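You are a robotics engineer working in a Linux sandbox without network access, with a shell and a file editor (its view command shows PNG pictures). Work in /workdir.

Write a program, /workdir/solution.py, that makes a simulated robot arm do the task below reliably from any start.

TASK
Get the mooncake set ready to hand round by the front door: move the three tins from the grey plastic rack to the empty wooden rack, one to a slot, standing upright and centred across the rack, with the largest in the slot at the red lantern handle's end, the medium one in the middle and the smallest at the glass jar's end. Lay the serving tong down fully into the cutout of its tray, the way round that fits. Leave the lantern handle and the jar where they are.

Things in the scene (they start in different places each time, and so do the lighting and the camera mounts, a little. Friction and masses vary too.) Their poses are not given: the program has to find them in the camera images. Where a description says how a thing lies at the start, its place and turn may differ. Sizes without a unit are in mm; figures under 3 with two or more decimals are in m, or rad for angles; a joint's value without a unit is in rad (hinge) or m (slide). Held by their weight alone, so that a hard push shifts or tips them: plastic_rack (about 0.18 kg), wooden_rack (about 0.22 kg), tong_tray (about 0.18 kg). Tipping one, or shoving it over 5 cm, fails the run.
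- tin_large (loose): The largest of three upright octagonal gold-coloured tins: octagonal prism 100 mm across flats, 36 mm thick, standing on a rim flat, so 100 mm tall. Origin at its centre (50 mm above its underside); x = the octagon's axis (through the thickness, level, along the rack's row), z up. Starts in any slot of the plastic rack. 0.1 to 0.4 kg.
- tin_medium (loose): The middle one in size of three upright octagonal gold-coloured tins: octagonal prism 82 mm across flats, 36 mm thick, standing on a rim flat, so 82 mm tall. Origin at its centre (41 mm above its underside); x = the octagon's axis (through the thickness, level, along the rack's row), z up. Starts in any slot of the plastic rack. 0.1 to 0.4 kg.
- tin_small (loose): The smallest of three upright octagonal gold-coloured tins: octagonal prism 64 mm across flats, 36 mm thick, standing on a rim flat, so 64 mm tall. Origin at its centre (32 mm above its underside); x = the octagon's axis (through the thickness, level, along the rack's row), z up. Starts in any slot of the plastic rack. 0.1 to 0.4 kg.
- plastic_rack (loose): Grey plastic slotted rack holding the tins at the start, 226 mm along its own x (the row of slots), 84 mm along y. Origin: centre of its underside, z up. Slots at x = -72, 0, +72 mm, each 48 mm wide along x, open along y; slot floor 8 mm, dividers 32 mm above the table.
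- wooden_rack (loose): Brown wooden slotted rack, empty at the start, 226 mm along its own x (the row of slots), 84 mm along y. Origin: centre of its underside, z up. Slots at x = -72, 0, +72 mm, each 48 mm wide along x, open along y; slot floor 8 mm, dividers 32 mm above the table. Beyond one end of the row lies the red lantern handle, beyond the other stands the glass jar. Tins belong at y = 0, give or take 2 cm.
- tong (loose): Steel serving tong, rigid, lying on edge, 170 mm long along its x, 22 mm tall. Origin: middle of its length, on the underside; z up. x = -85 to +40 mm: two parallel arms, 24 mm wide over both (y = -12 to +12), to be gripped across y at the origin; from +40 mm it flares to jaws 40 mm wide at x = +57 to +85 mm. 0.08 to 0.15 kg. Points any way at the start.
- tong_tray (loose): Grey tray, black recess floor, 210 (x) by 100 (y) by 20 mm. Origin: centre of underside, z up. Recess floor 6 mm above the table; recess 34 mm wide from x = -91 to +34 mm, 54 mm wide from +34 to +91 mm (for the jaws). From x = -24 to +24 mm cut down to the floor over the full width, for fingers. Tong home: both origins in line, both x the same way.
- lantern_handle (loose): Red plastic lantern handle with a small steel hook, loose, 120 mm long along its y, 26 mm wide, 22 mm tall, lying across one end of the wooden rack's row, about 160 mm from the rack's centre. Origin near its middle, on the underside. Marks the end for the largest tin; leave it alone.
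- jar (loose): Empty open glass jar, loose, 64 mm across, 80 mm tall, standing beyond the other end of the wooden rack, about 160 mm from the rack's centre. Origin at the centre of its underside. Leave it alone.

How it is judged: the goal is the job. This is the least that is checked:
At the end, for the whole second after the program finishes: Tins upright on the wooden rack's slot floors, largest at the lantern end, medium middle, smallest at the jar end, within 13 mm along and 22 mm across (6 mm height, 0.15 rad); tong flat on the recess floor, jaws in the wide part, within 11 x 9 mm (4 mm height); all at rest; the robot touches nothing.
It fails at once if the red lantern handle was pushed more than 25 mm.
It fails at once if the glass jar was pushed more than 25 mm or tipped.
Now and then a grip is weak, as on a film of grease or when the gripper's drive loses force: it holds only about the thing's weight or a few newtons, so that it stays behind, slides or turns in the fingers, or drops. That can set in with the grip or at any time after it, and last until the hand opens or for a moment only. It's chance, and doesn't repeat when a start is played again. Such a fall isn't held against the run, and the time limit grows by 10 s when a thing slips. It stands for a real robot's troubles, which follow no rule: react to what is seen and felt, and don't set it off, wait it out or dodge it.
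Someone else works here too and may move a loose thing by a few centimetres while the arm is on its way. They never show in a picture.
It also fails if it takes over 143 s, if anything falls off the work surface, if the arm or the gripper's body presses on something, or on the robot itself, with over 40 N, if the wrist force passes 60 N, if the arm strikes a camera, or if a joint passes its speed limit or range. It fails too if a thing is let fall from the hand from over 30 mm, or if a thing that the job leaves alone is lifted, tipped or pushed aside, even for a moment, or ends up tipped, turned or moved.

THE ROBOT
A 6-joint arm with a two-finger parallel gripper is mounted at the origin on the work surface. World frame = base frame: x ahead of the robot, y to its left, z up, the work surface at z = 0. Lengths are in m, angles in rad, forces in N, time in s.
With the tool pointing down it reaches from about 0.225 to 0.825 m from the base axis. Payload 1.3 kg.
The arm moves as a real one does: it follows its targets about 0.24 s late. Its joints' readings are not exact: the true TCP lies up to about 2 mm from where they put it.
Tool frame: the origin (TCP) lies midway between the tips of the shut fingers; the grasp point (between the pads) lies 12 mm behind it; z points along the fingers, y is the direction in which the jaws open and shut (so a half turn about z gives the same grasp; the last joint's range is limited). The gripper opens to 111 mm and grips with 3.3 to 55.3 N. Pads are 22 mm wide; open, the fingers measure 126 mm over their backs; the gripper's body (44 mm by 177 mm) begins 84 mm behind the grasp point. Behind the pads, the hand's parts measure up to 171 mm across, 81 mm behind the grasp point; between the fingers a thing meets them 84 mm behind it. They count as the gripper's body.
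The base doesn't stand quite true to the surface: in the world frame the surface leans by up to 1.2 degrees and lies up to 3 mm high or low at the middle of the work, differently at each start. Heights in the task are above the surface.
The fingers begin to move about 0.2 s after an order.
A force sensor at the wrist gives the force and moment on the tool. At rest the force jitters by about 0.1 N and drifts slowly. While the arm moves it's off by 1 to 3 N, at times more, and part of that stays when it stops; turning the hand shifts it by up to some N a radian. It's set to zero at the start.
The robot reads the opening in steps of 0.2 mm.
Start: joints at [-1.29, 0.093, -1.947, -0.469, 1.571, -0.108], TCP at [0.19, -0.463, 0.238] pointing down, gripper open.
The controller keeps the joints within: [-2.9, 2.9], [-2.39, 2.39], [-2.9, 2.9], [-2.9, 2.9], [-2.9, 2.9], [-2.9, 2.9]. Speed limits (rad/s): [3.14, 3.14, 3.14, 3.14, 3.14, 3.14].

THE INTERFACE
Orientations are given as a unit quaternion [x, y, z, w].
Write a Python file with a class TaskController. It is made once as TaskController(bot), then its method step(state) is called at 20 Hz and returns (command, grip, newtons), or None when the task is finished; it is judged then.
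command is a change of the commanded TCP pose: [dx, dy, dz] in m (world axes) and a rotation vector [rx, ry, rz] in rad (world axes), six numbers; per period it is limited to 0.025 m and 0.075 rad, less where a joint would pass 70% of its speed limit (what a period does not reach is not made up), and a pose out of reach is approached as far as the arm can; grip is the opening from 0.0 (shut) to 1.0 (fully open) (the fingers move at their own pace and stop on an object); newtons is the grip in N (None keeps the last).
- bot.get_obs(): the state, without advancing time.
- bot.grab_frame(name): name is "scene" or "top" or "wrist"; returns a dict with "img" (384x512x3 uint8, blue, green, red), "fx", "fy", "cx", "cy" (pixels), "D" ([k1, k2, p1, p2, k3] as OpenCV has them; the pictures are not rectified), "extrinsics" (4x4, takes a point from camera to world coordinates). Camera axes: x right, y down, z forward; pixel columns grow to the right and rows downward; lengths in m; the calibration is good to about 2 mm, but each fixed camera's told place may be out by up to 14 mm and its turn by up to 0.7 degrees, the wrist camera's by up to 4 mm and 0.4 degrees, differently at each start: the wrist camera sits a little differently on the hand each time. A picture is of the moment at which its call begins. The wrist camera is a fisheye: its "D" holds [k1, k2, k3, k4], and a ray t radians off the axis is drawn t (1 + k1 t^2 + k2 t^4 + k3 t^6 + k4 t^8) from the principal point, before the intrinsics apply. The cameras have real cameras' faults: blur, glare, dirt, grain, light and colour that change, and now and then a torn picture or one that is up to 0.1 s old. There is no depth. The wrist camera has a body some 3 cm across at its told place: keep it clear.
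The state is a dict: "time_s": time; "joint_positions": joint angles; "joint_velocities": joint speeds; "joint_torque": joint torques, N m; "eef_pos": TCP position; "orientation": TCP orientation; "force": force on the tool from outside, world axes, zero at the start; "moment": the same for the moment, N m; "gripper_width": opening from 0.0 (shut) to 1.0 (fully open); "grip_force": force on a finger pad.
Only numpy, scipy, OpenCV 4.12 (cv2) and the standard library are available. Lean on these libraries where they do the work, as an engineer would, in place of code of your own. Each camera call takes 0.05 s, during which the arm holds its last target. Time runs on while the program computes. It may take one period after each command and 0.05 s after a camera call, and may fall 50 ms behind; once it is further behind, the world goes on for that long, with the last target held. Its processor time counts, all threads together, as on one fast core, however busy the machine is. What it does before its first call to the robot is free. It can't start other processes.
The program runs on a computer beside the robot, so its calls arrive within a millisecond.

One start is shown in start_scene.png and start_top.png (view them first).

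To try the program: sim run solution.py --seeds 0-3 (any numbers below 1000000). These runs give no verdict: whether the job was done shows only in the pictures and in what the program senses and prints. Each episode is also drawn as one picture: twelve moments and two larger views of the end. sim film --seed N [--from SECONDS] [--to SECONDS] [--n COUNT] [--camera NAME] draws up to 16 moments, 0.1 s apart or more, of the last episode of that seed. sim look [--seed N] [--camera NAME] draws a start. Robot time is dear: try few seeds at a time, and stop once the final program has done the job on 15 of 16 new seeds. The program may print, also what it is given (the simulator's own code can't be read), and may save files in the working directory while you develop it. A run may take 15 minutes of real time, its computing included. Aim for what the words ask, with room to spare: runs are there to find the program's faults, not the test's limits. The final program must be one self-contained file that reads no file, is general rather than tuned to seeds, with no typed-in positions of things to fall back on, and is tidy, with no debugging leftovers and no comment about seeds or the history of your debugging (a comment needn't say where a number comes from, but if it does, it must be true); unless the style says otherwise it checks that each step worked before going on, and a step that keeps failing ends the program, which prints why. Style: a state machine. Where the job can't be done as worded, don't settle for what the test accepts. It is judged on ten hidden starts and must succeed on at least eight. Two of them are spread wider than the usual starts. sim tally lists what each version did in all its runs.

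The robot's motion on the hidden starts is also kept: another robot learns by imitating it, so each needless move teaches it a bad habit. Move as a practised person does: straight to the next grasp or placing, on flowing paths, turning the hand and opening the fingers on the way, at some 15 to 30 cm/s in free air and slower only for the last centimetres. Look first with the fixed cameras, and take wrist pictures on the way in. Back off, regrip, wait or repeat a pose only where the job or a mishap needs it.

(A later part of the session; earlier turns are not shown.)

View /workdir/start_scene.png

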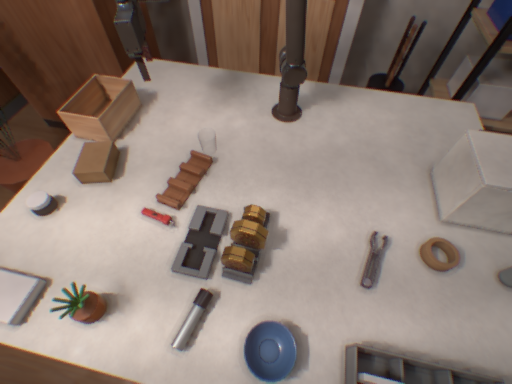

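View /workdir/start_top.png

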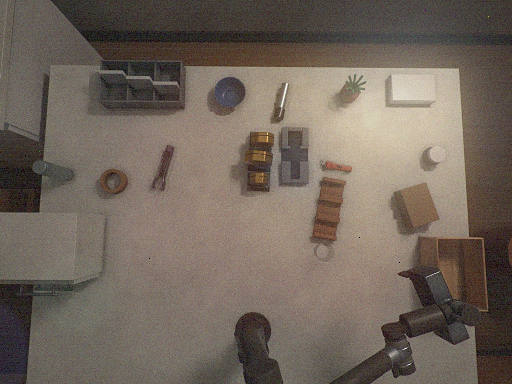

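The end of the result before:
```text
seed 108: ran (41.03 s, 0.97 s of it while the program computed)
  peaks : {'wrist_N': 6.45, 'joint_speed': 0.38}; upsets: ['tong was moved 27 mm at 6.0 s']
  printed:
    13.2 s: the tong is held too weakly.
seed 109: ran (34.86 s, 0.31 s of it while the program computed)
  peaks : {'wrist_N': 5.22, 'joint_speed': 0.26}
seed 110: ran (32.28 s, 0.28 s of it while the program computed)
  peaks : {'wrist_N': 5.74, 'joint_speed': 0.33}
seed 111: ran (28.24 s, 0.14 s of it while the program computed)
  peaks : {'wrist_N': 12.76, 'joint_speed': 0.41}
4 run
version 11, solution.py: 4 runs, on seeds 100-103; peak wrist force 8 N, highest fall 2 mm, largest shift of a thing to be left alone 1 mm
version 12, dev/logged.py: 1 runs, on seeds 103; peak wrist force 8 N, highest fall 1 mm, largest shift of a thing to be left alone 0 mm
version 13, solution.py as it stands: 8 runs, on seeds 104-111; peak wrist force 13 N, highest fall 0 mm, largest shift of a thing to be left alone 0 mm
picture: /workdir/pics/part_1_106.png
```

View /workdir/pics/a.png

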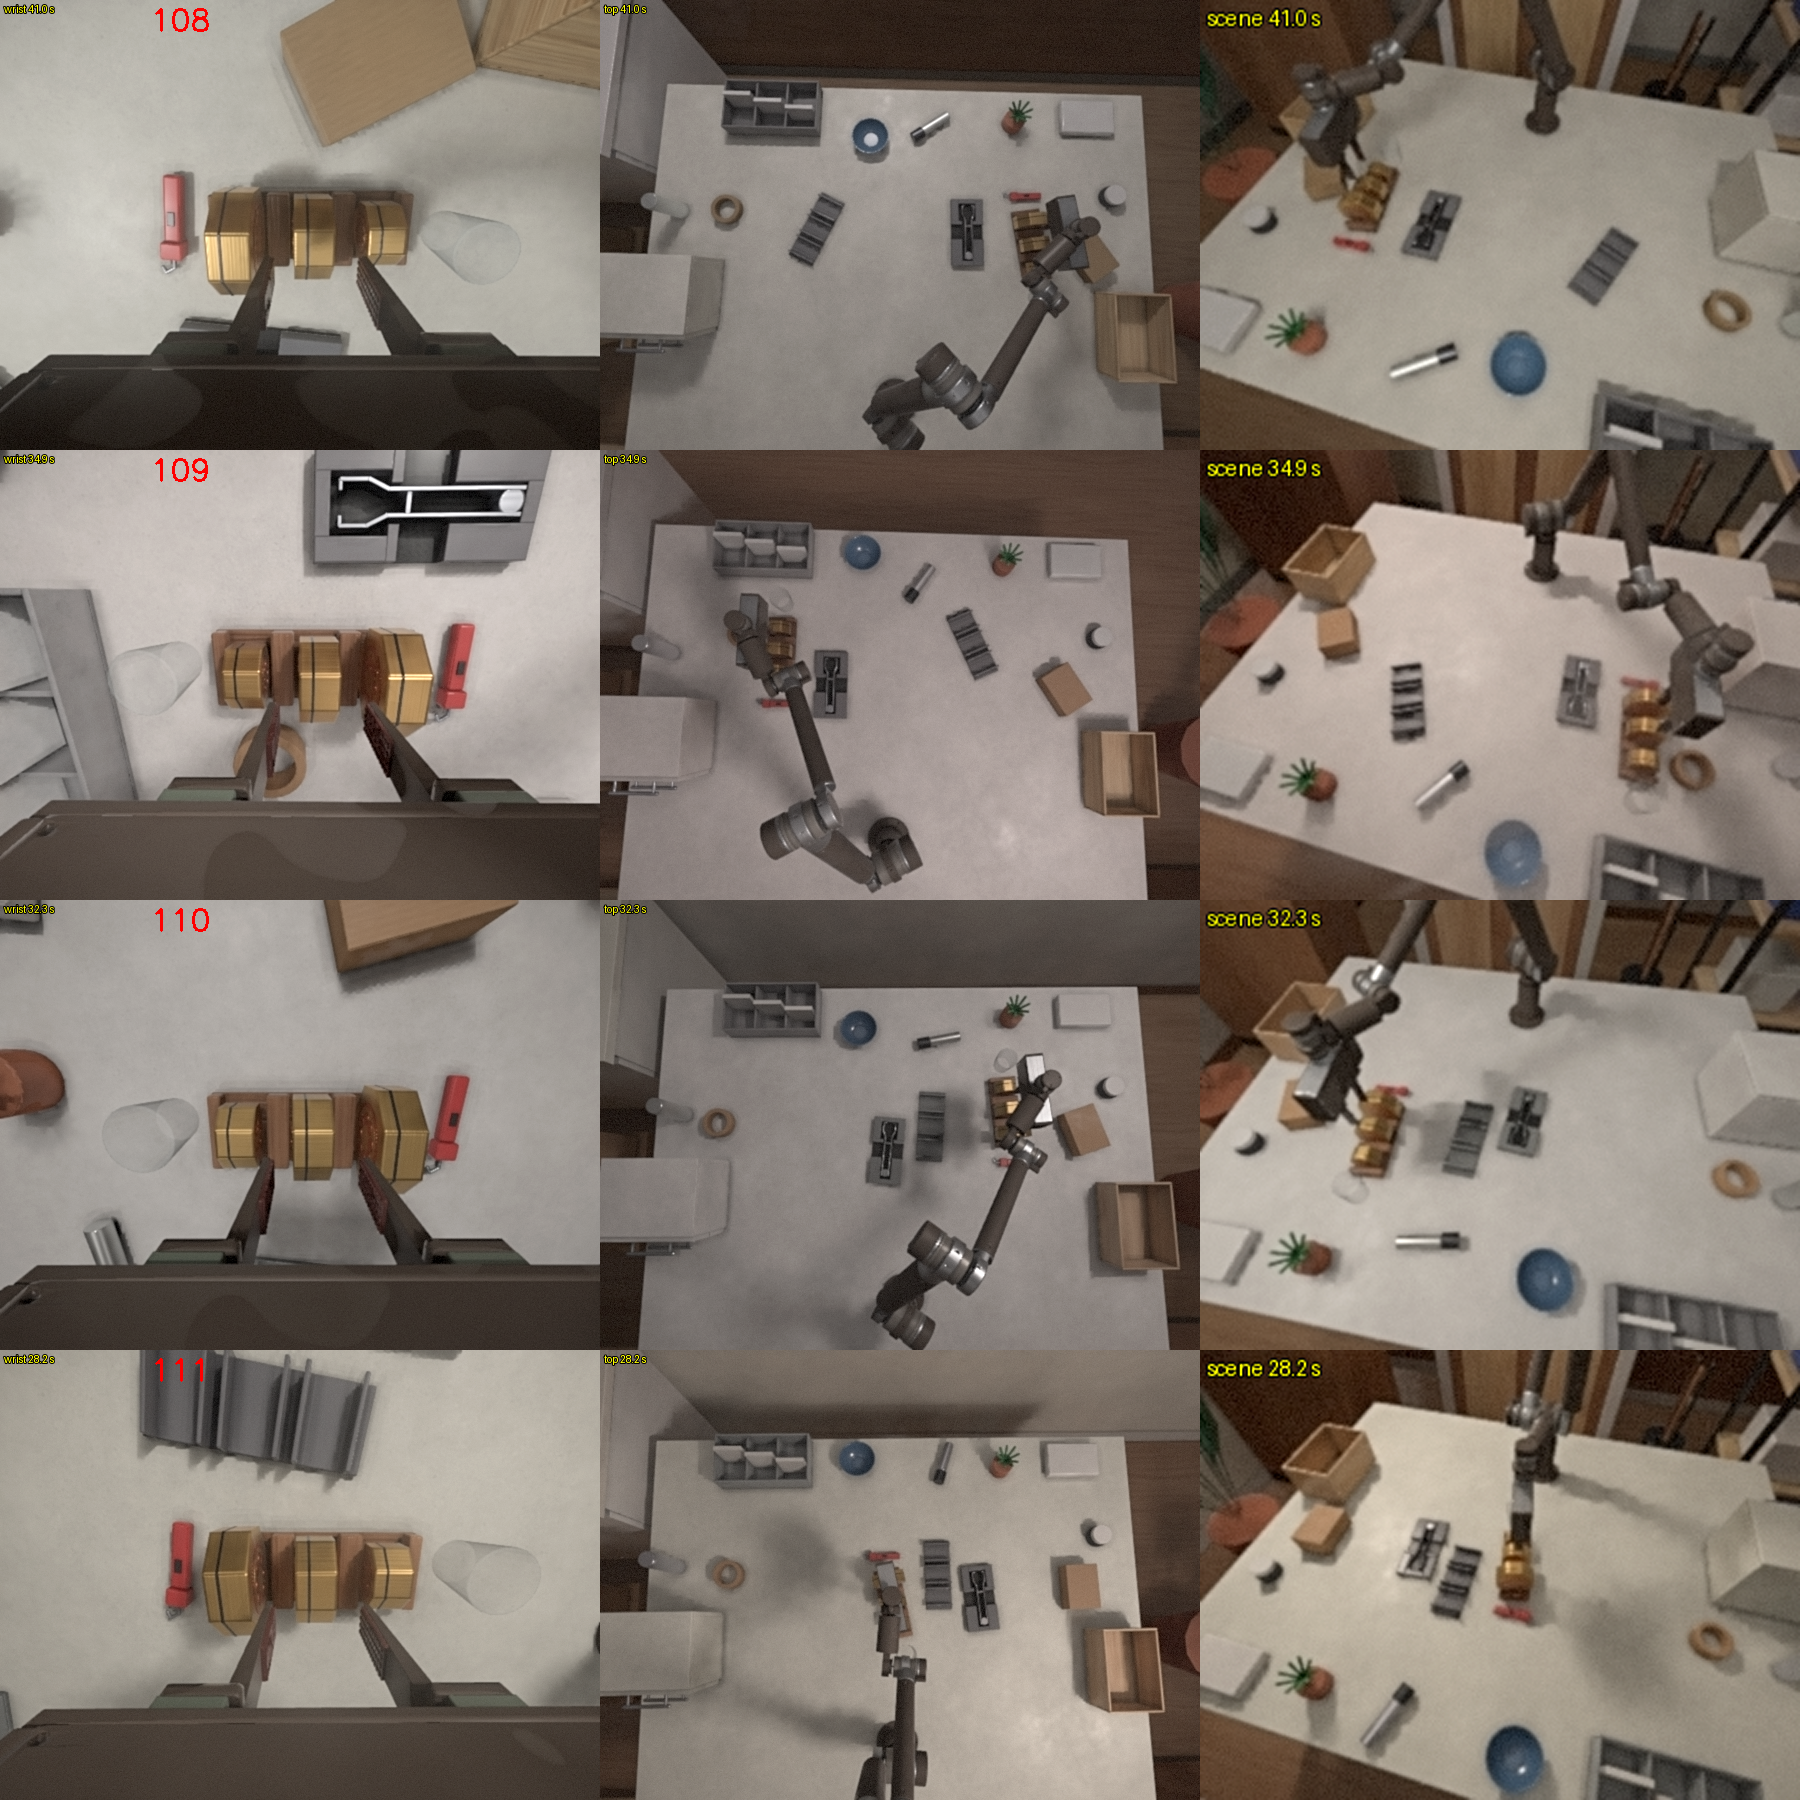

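```bash
cd /workdir; sim run solution.py --seeds 112-115 | sed 's/(forces smoothed.*limit)//' | grep -v drawn; python3 dev/finals.py 112 113 114 115; sim tally | tail -1
```

View /workdir/pics/a.png

View /workdir/pics/part_1_106.png

```text
seed 112: ran (30.54 s, 0.39 s of it while the program computed)
  peaks : {'wrist_N': 8.1, 'joint_speed': 0.37}
seed 113: ran (33.77 s, 0.72 s of it while the program computed)
  peaks : {'wrist_N': 9.37, 'joint_speed': 0.38}
  printed:
    18.6 s: the small tin is held too weakly.
seed 114: ran (36.43 s, 0.33 s of it while the program computed)
  peaks : {'wrist_N': 16.1, 'joint_speed': 0.47}
  printed:
    14.6 s: the small tin caught on the way down.
seed 115: ran (28.36 s, 0.36 s of it while the program computed)
  peaks : {'wrist_N': 7.59, 'joint_speed': 0.26}
4 run
version 13, solution.py as it stands: 12 runs, on seeds 104-115; peak wrist force 16 N, highest fall 2 mm, largest shift of a thing to be left alone 0 mm
```

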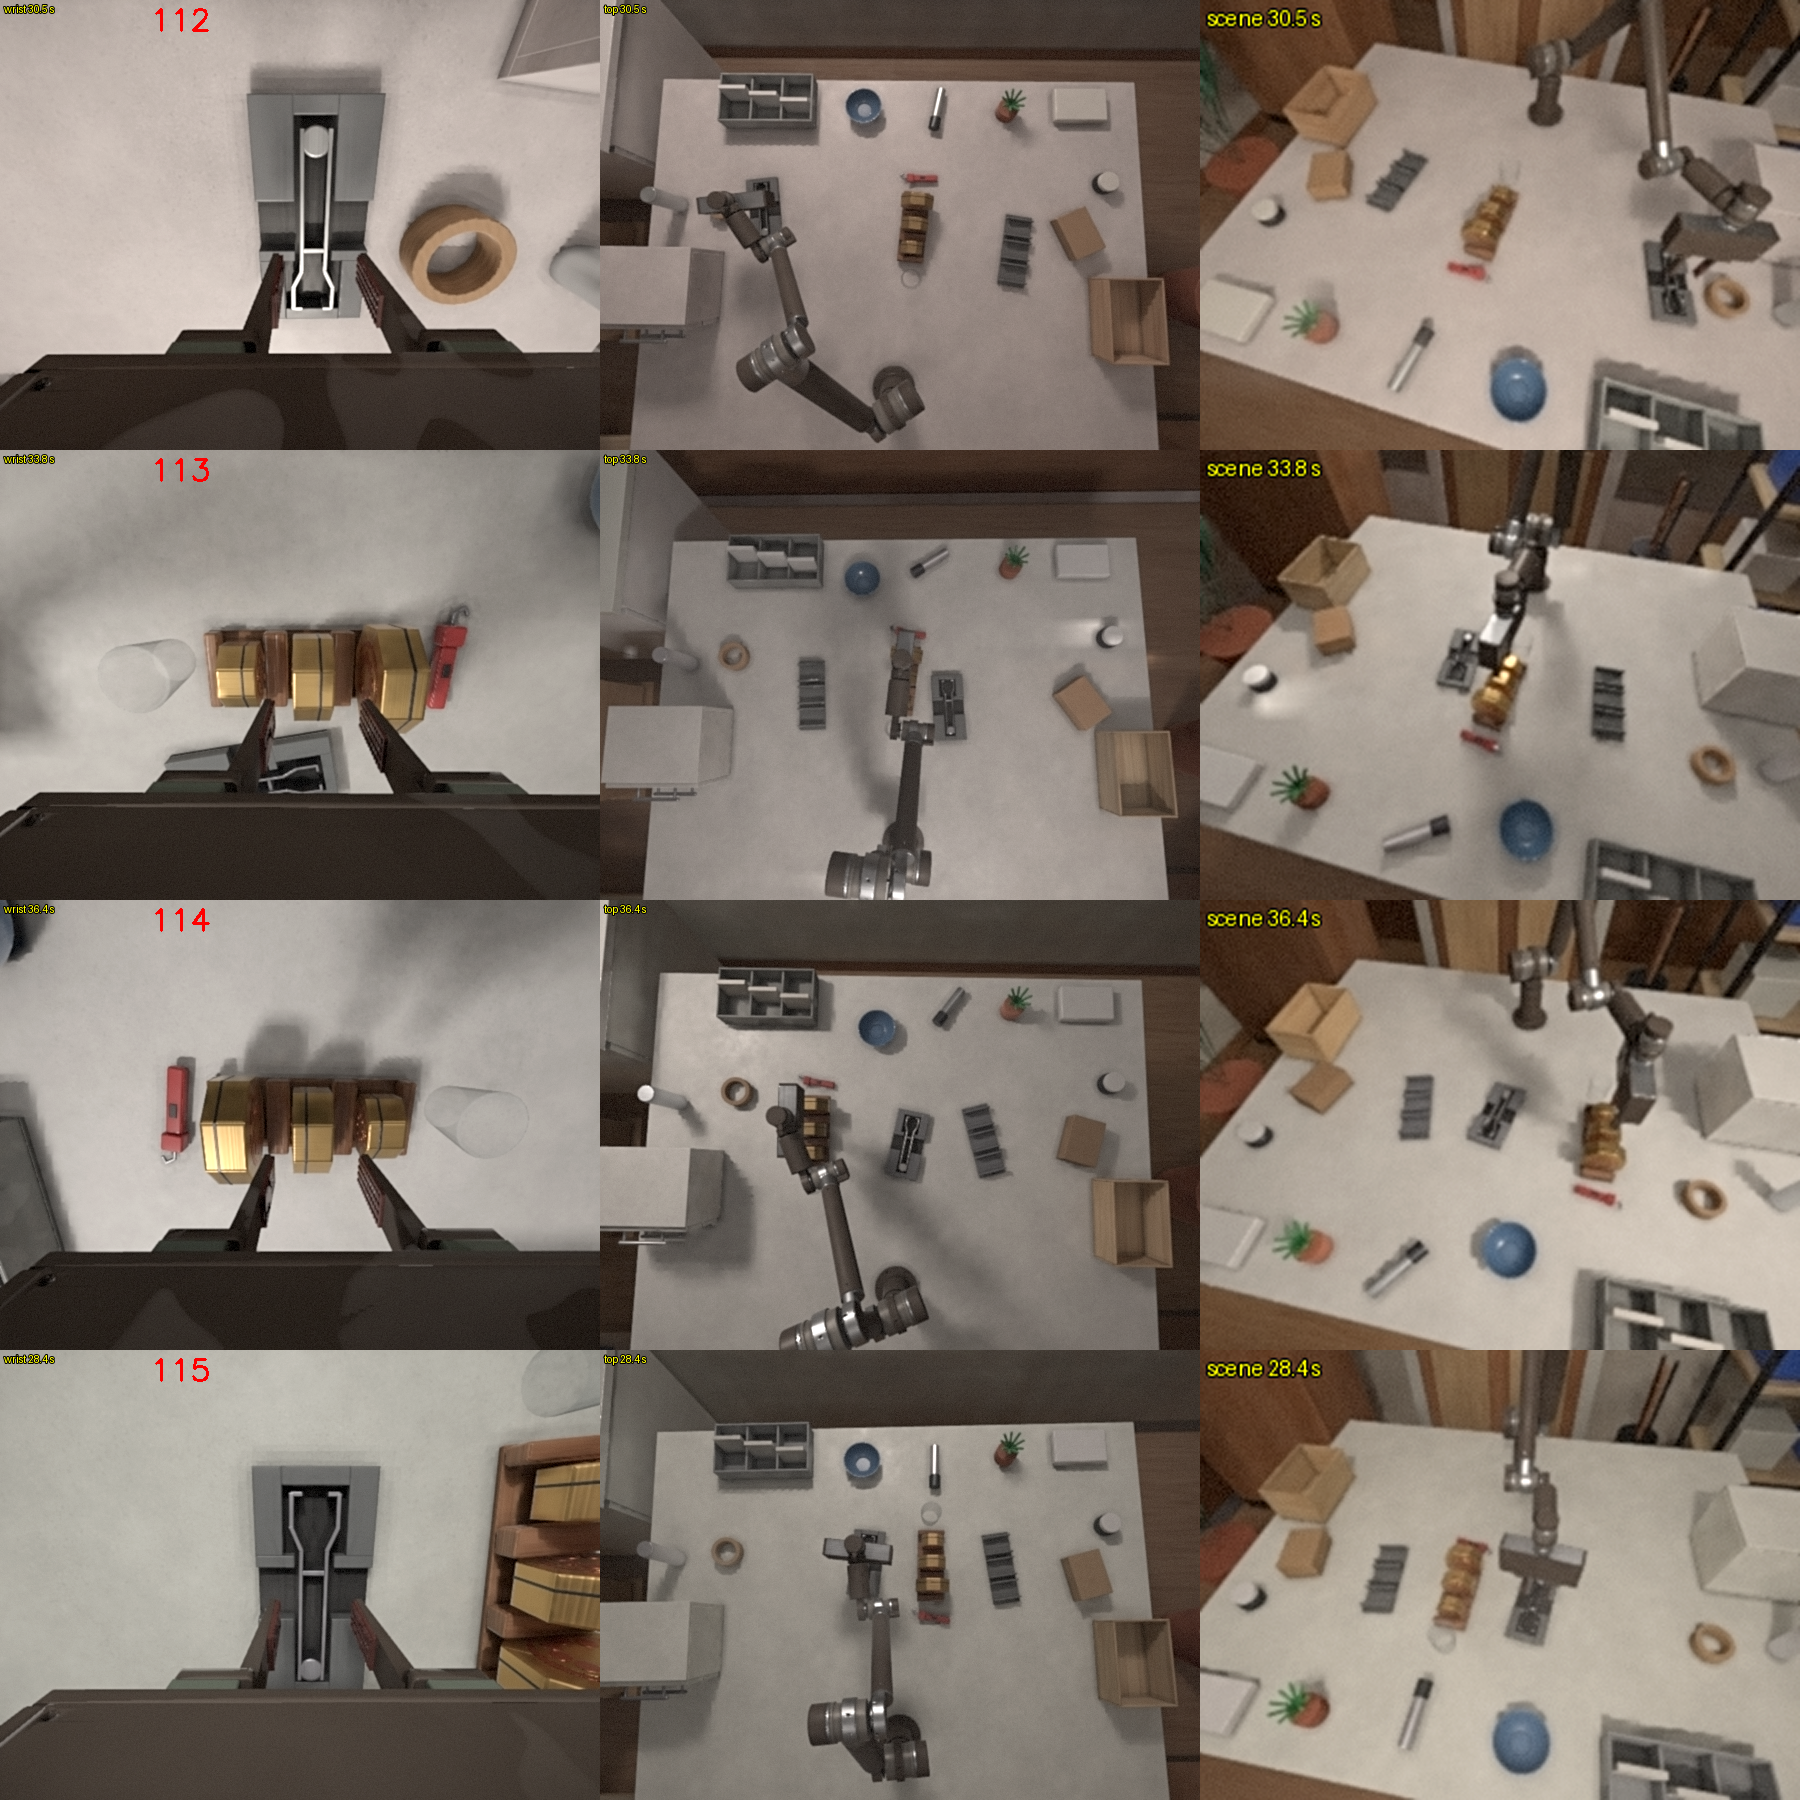

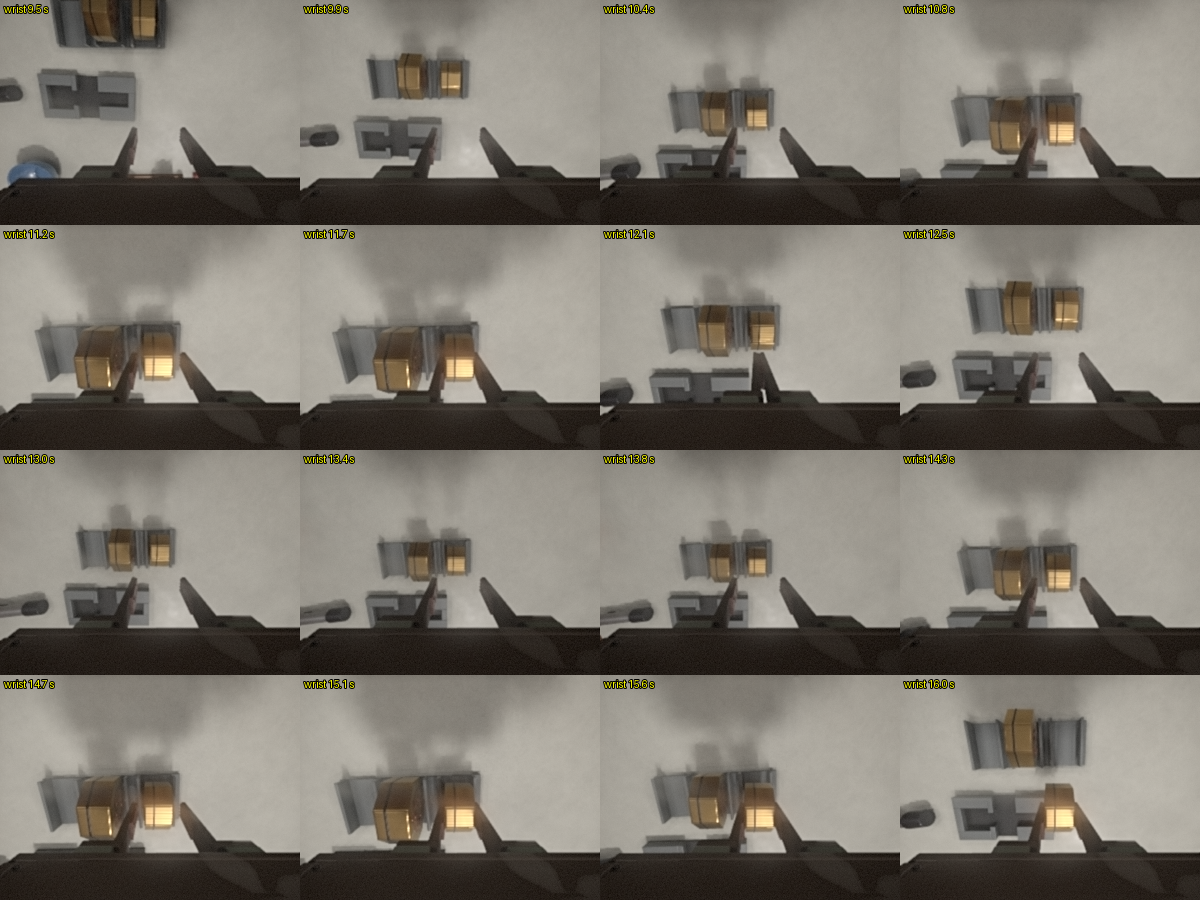

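```bash
cd /workdir; sim film --seed 114 --from 12.6 --to 17.1 --n 16 --camera wrist; cp $(ls -t pics/part_*_114.png | head -1) pics/b.png; sim run solution.py --seeds 116-119 | sed 's/(forces smoothed.*limit)//' | grep -v drawn; python3 dev/finals.py 116 117 118 119; sim tally | tail -8; md5sum solution.py
```

View /workdir/pics/a.png

View /workdir/pics/b.png

```text
picture: /workdir/pics/part_2_114.png
seed 116: ran (28.41 s, 0.16 s of it while the program computed)
  peaks : {'wrist_N': 4.59, 'joint_speed': 0.31}
seed 117: ran (33.42 s, 0.12 s of it while the program computed)
  peaks : {'wrist_N': 4.73, 'joint_speed': 0.41}; upsets: ['tong was moved 29 mm at 1.8 s']
seed 118: ran (35.24 s, 0.59 s of it while the program computed)
  peaks : {'wrist_N': 7.53, 'joint_speed': 0.41}; upsets: ['tong was moved 15 mm at 1.7 s']
  printed:
    3.7 s: the tong is held too weakly.
seed 119: ran (34.1 s, 0.7 s of it while the program computed)
  peaks : {'wrist_N': 7.96, 'joint_speed': 0.46}; upsets: ['tong was moved 27 mm at 4.7 s']
  printed:
    31.2 s: the tong does not lie as it should.
4 run
version 6, dev/logged.py: 2 runs, on seeds 7,9; peak wrist force 11 N, highest fall 101 mm, largest shift of a thing to be left alone 4 mm
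version 7, dev/logged.py: 2 runs, on seeds 10-11; peak wrist force 38 N, highest fall 98 mm, largest shift of a thing to be left alone 82 mm
version 8, dev/logged.py: 2 runs, on seeds 11-12; peak wrist force 9 N, highest fall 103 mm, largest shift of a thing to be left alone 1 mm
version 9, dev/logged.py: 1 runs, on seeds 12; peak wrist force 3 N, highest fall 46 mm, largest shift of a thing to be left alone 3 mm
version 10, dev/logged.py: 1 runs, on seeds 12; peak wrist force 8 N, highest fall 90 mm, largest shift of a thing to be left alone 0 mm
version 11, solution.py: 4 runs, on seeds 100-103; peak wrist force 8 N, highest fall 2 mm, largest shift of a thing to be left alone 1 mm
version 12, dev/logged.py: 1 runs, on seeds 103; peak wrist force 8 N, highest fall 1 mm, largest shift of a thing to be left alone 0 mm
version 13, solution.py as it stands: 16 runs, on seeds 104-119; peak wrist force 16 N, highest fall 2 mm, largest shift of a thing to be left alone 2 mm
58aa4e45ec5387d1cbea17537a86eb3b  solution.py
```

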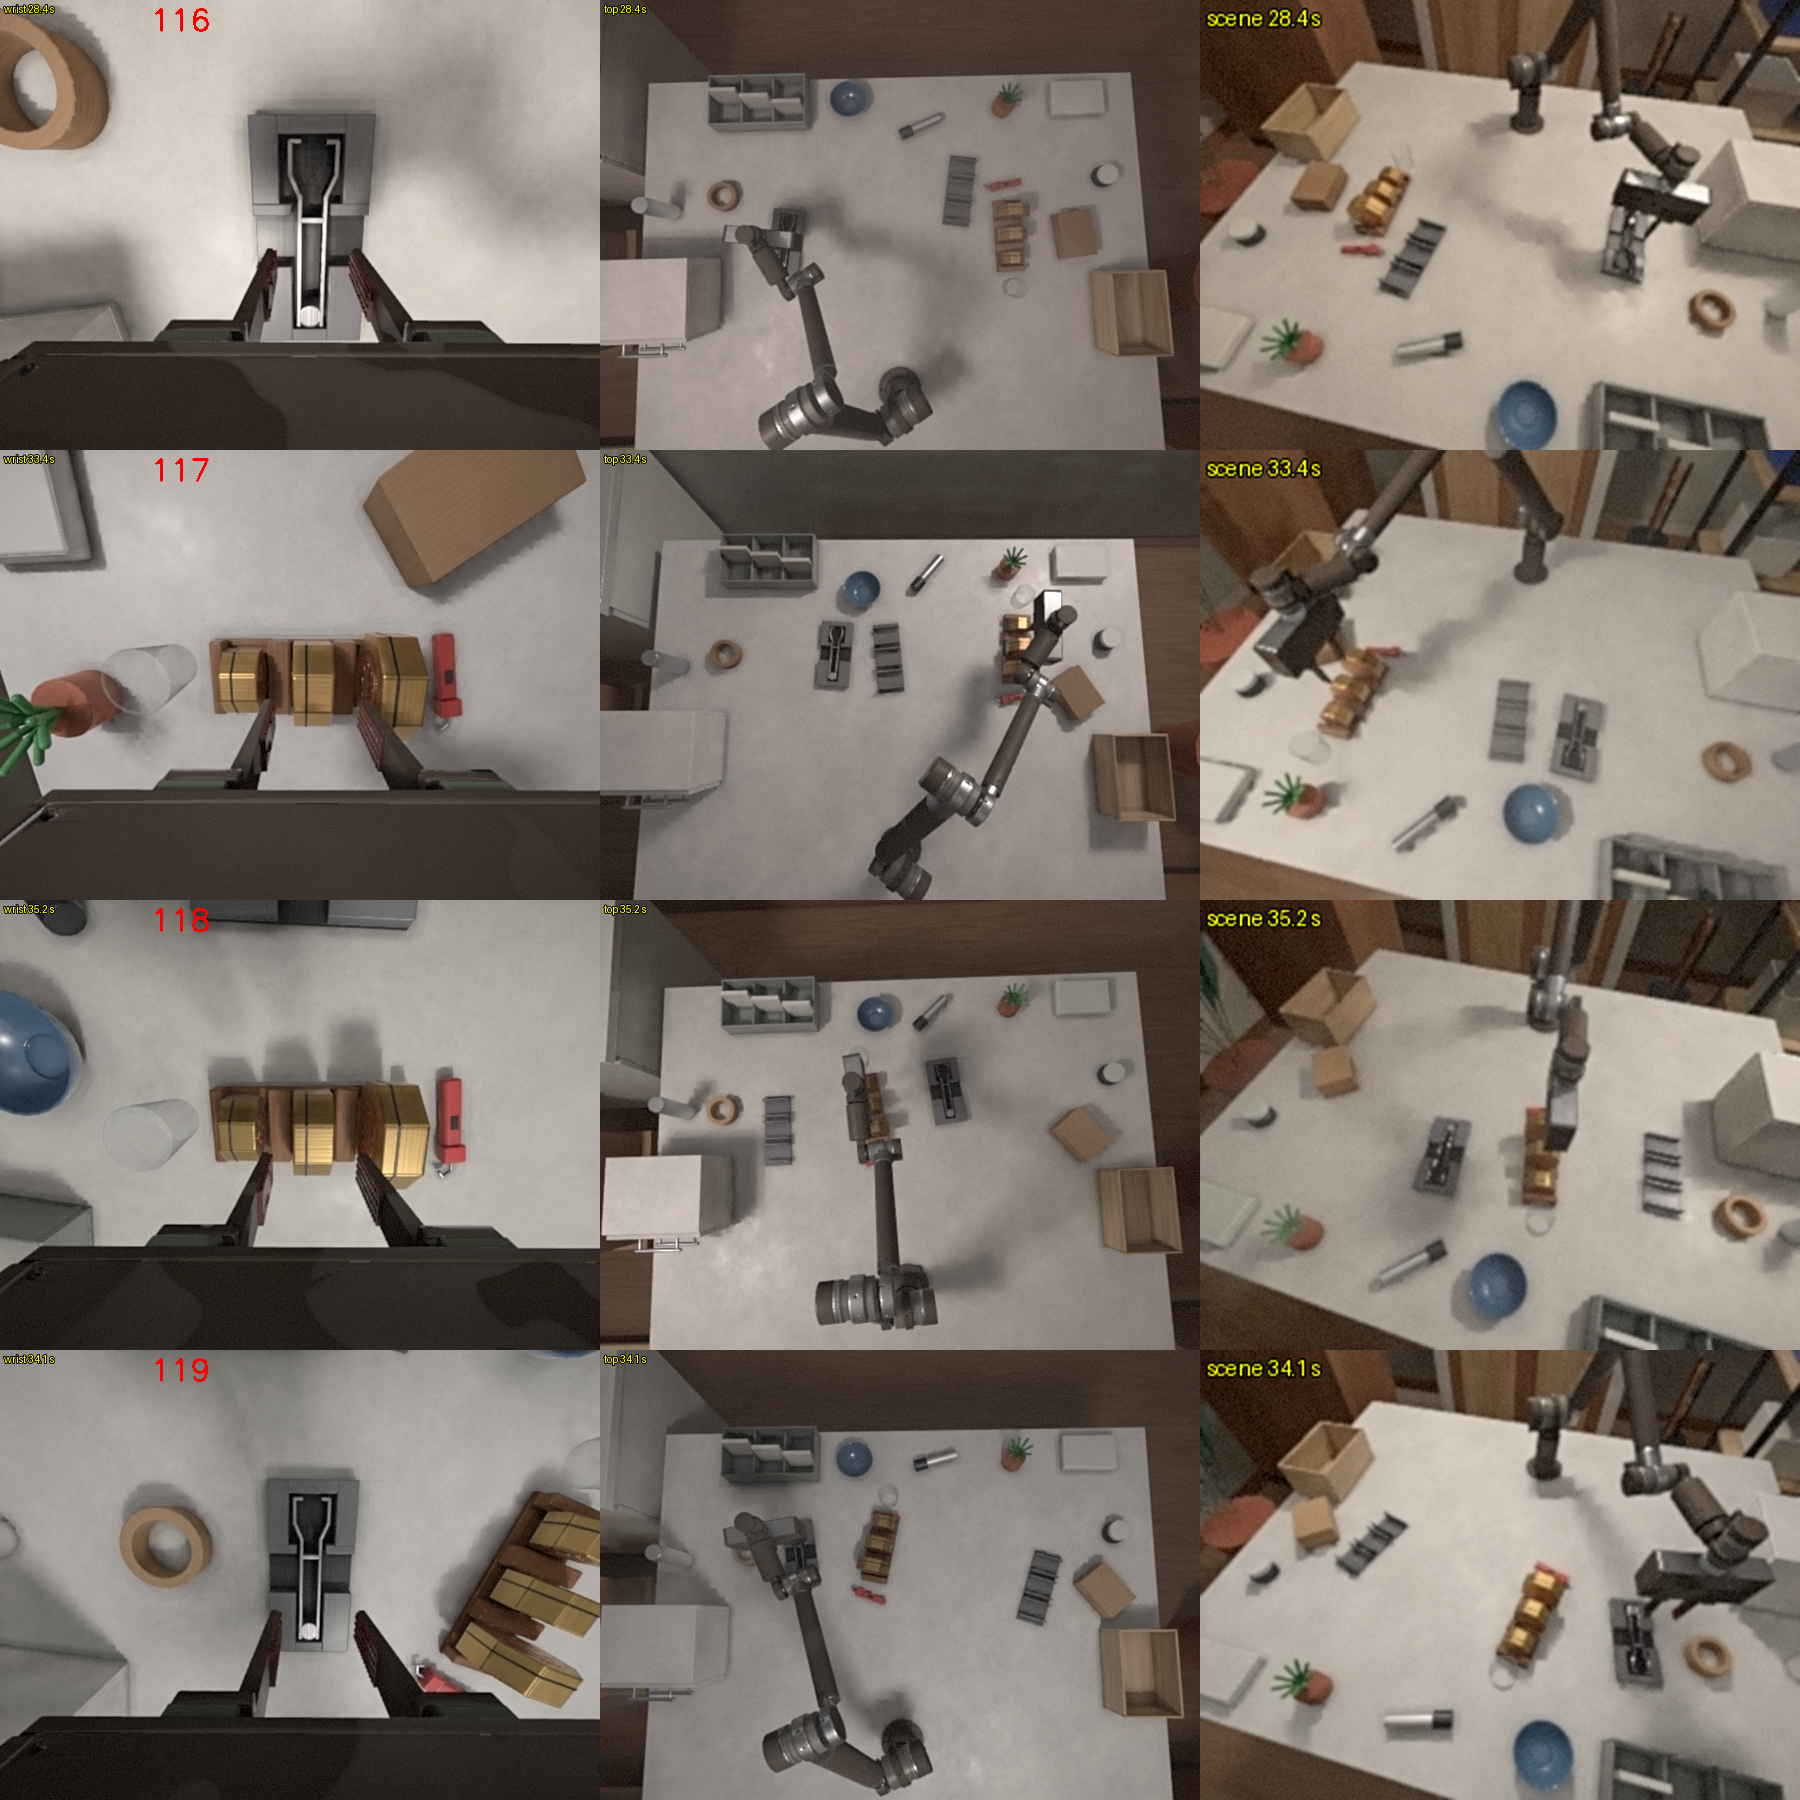

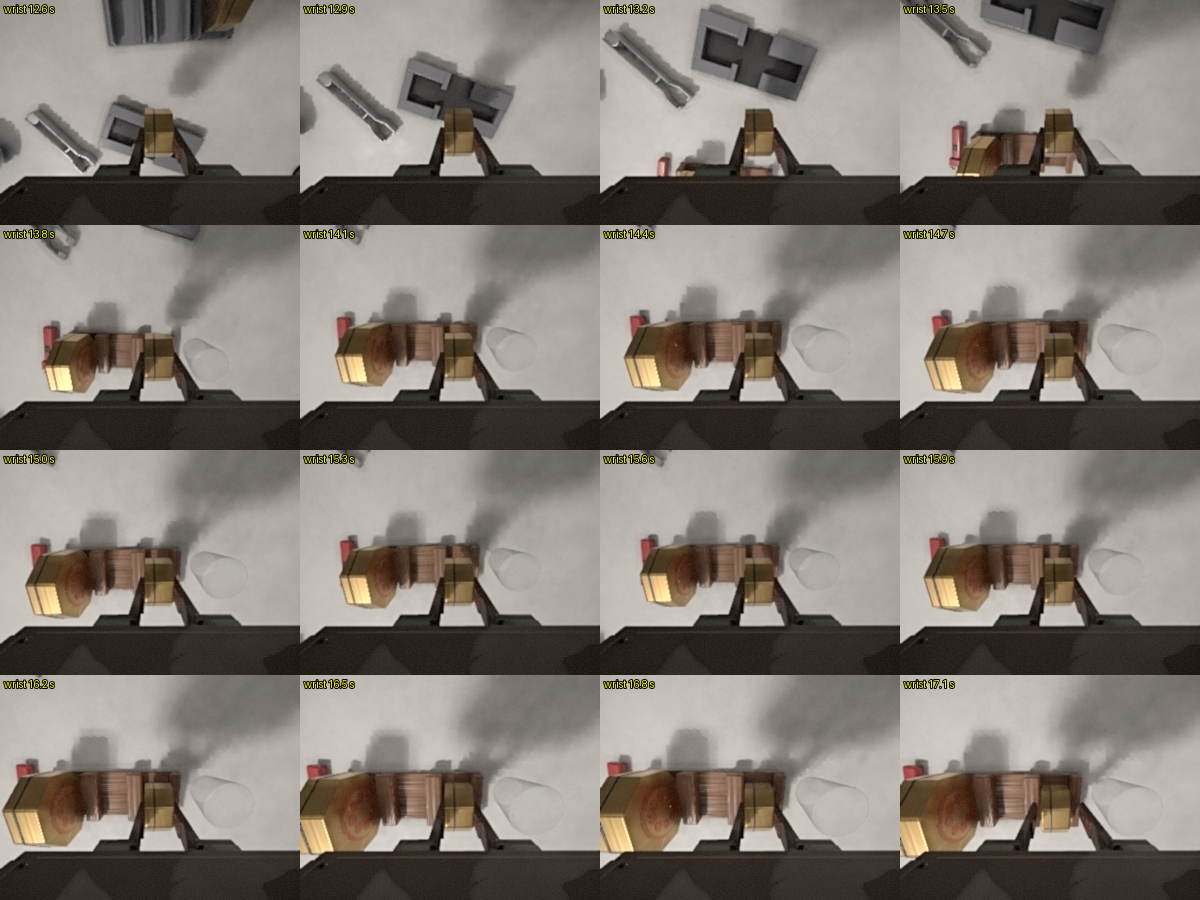

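```bash
cd /workdir; python3 dev/ends.py 10; md5sum solution.py; wc -l solution.py; python3 -m pyflakes solution.py; grep -n -i -E 'open\(|pickle|seed|debug|^import|^from' solution.py; grep -n '# ' solution.py | grep -v -e '-----' | cut -c1-150; sim tally | tail -1
```

View /workdir/pics/a.png

```text
58aa4e45ec5387d1cbea17537a86eb3b  solution.py
1446 solution.py
7:import itertools
8:from collections import deque
9:from dataclasses import dataclass, replace
10:from enum import Enum, auto
12:import cv2
13:import numpy as np
14:from scipy import fft
15:from scipy.spatial.transform import Rotation
130:        keep = ~beside[0] & ~beside[1] | (beside[0] ^ beside[1]) & beside[2]     # an outer edge, or an inner one
172:    return Model(parts, 2.5 * MM, top_only=True)      # its lower edges do not show against the tray's black floor
187:    WOOD: rack_model([(24.5, 47.5), (97.3, 111.5)], 111.5, 41.4, 29.5, 2.0),    # as it looks: its edges are rounded
386:# How each thing looks from above: (cue, weight, x0, x1, y0, y1), rectangles in mm in its own frame.
612:# The arm's dimensions, fitted to its joint and TCP readings.
615:LEVER = np.array([1, 1, 0, 0.22, 0.35, 0.35])      # weighs turns against level travel
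883:    start: np.ndarray       # the thing's pose
884:    grasp: np.ndarray       # the tool's pose in the thing's frame
885:    width: float            # what the fingers close on
886:    opening: float          # how far they open to go round it
887:    support: str            # what the thing goes into, or None for the bare table
888:    place: np.ndarray       # its pose in the support's frame, or else the world's
997:RIM = {TRAY: 14 * MM, WOOD: 24 * MM, None: 10 * MM}      # how far above its resting place a thing can catch
1002:    SURVEY = auto()         # find everything with the fixed cameras
1003:    CHOOSE = auto()         # plan the next pick and place
1004:    REACH = auto()          # go to the grasp, looking on the way in
1006:    CARRY = auto()          # go to the destination, watching it and the grip
1007:    SET_DOWN = auto()       # the last centimetres, until the thing rests
1008:    BACK_OFF = auto()       # lift a thing that has caught on something
1010:    CHECK = auto()          # see, while drawing away, how the thing lies
1011:    FIND = auto()           # look for a thing that is not where it was thought to be
1032:        self.start = self.goal = None       # tool coordinates where the present move began, and where it ends
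1033:        self.track = self.held = None       # what the hand is heading for, and what it holds, in its own frame
1035:        self.votes = 0.0                    # evidence that the tong points the other way
1036:        self.vain_looks = 0                 # how often the present search has looked without success
1037:        self.knocked = []                   # tins that a mishap has put out of place, and that are yet to be found
1038:        self.fell_by_rack = False           # whether the last thing to go astray lay next to the wooden rack
1189:        jaws = tool_pose(goal)[:3, 1]       # where they slope, the way in runs along the thing's faces
1269:                self.todo.remove(job.name)      # it has settled into its place by itself
1364:        self.climb_to(self.start[2] + 3 * MM)       # takes the pressure off, so that the fingers drag nothing along
1389:                return State.FIND       # from higher up, to see its neighbours as well
version 13, solution.py as it stands: 16 runs, on seeds 104-119; peak wrist force 16 N, highest fall 2 mm, largest shift of a thing to be left alone 2 mm
```

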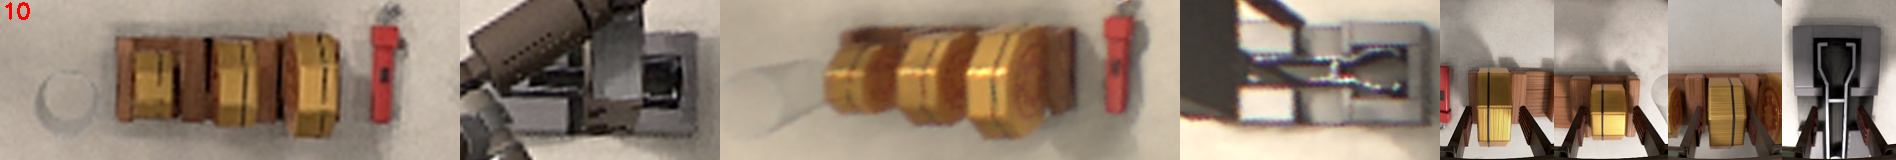

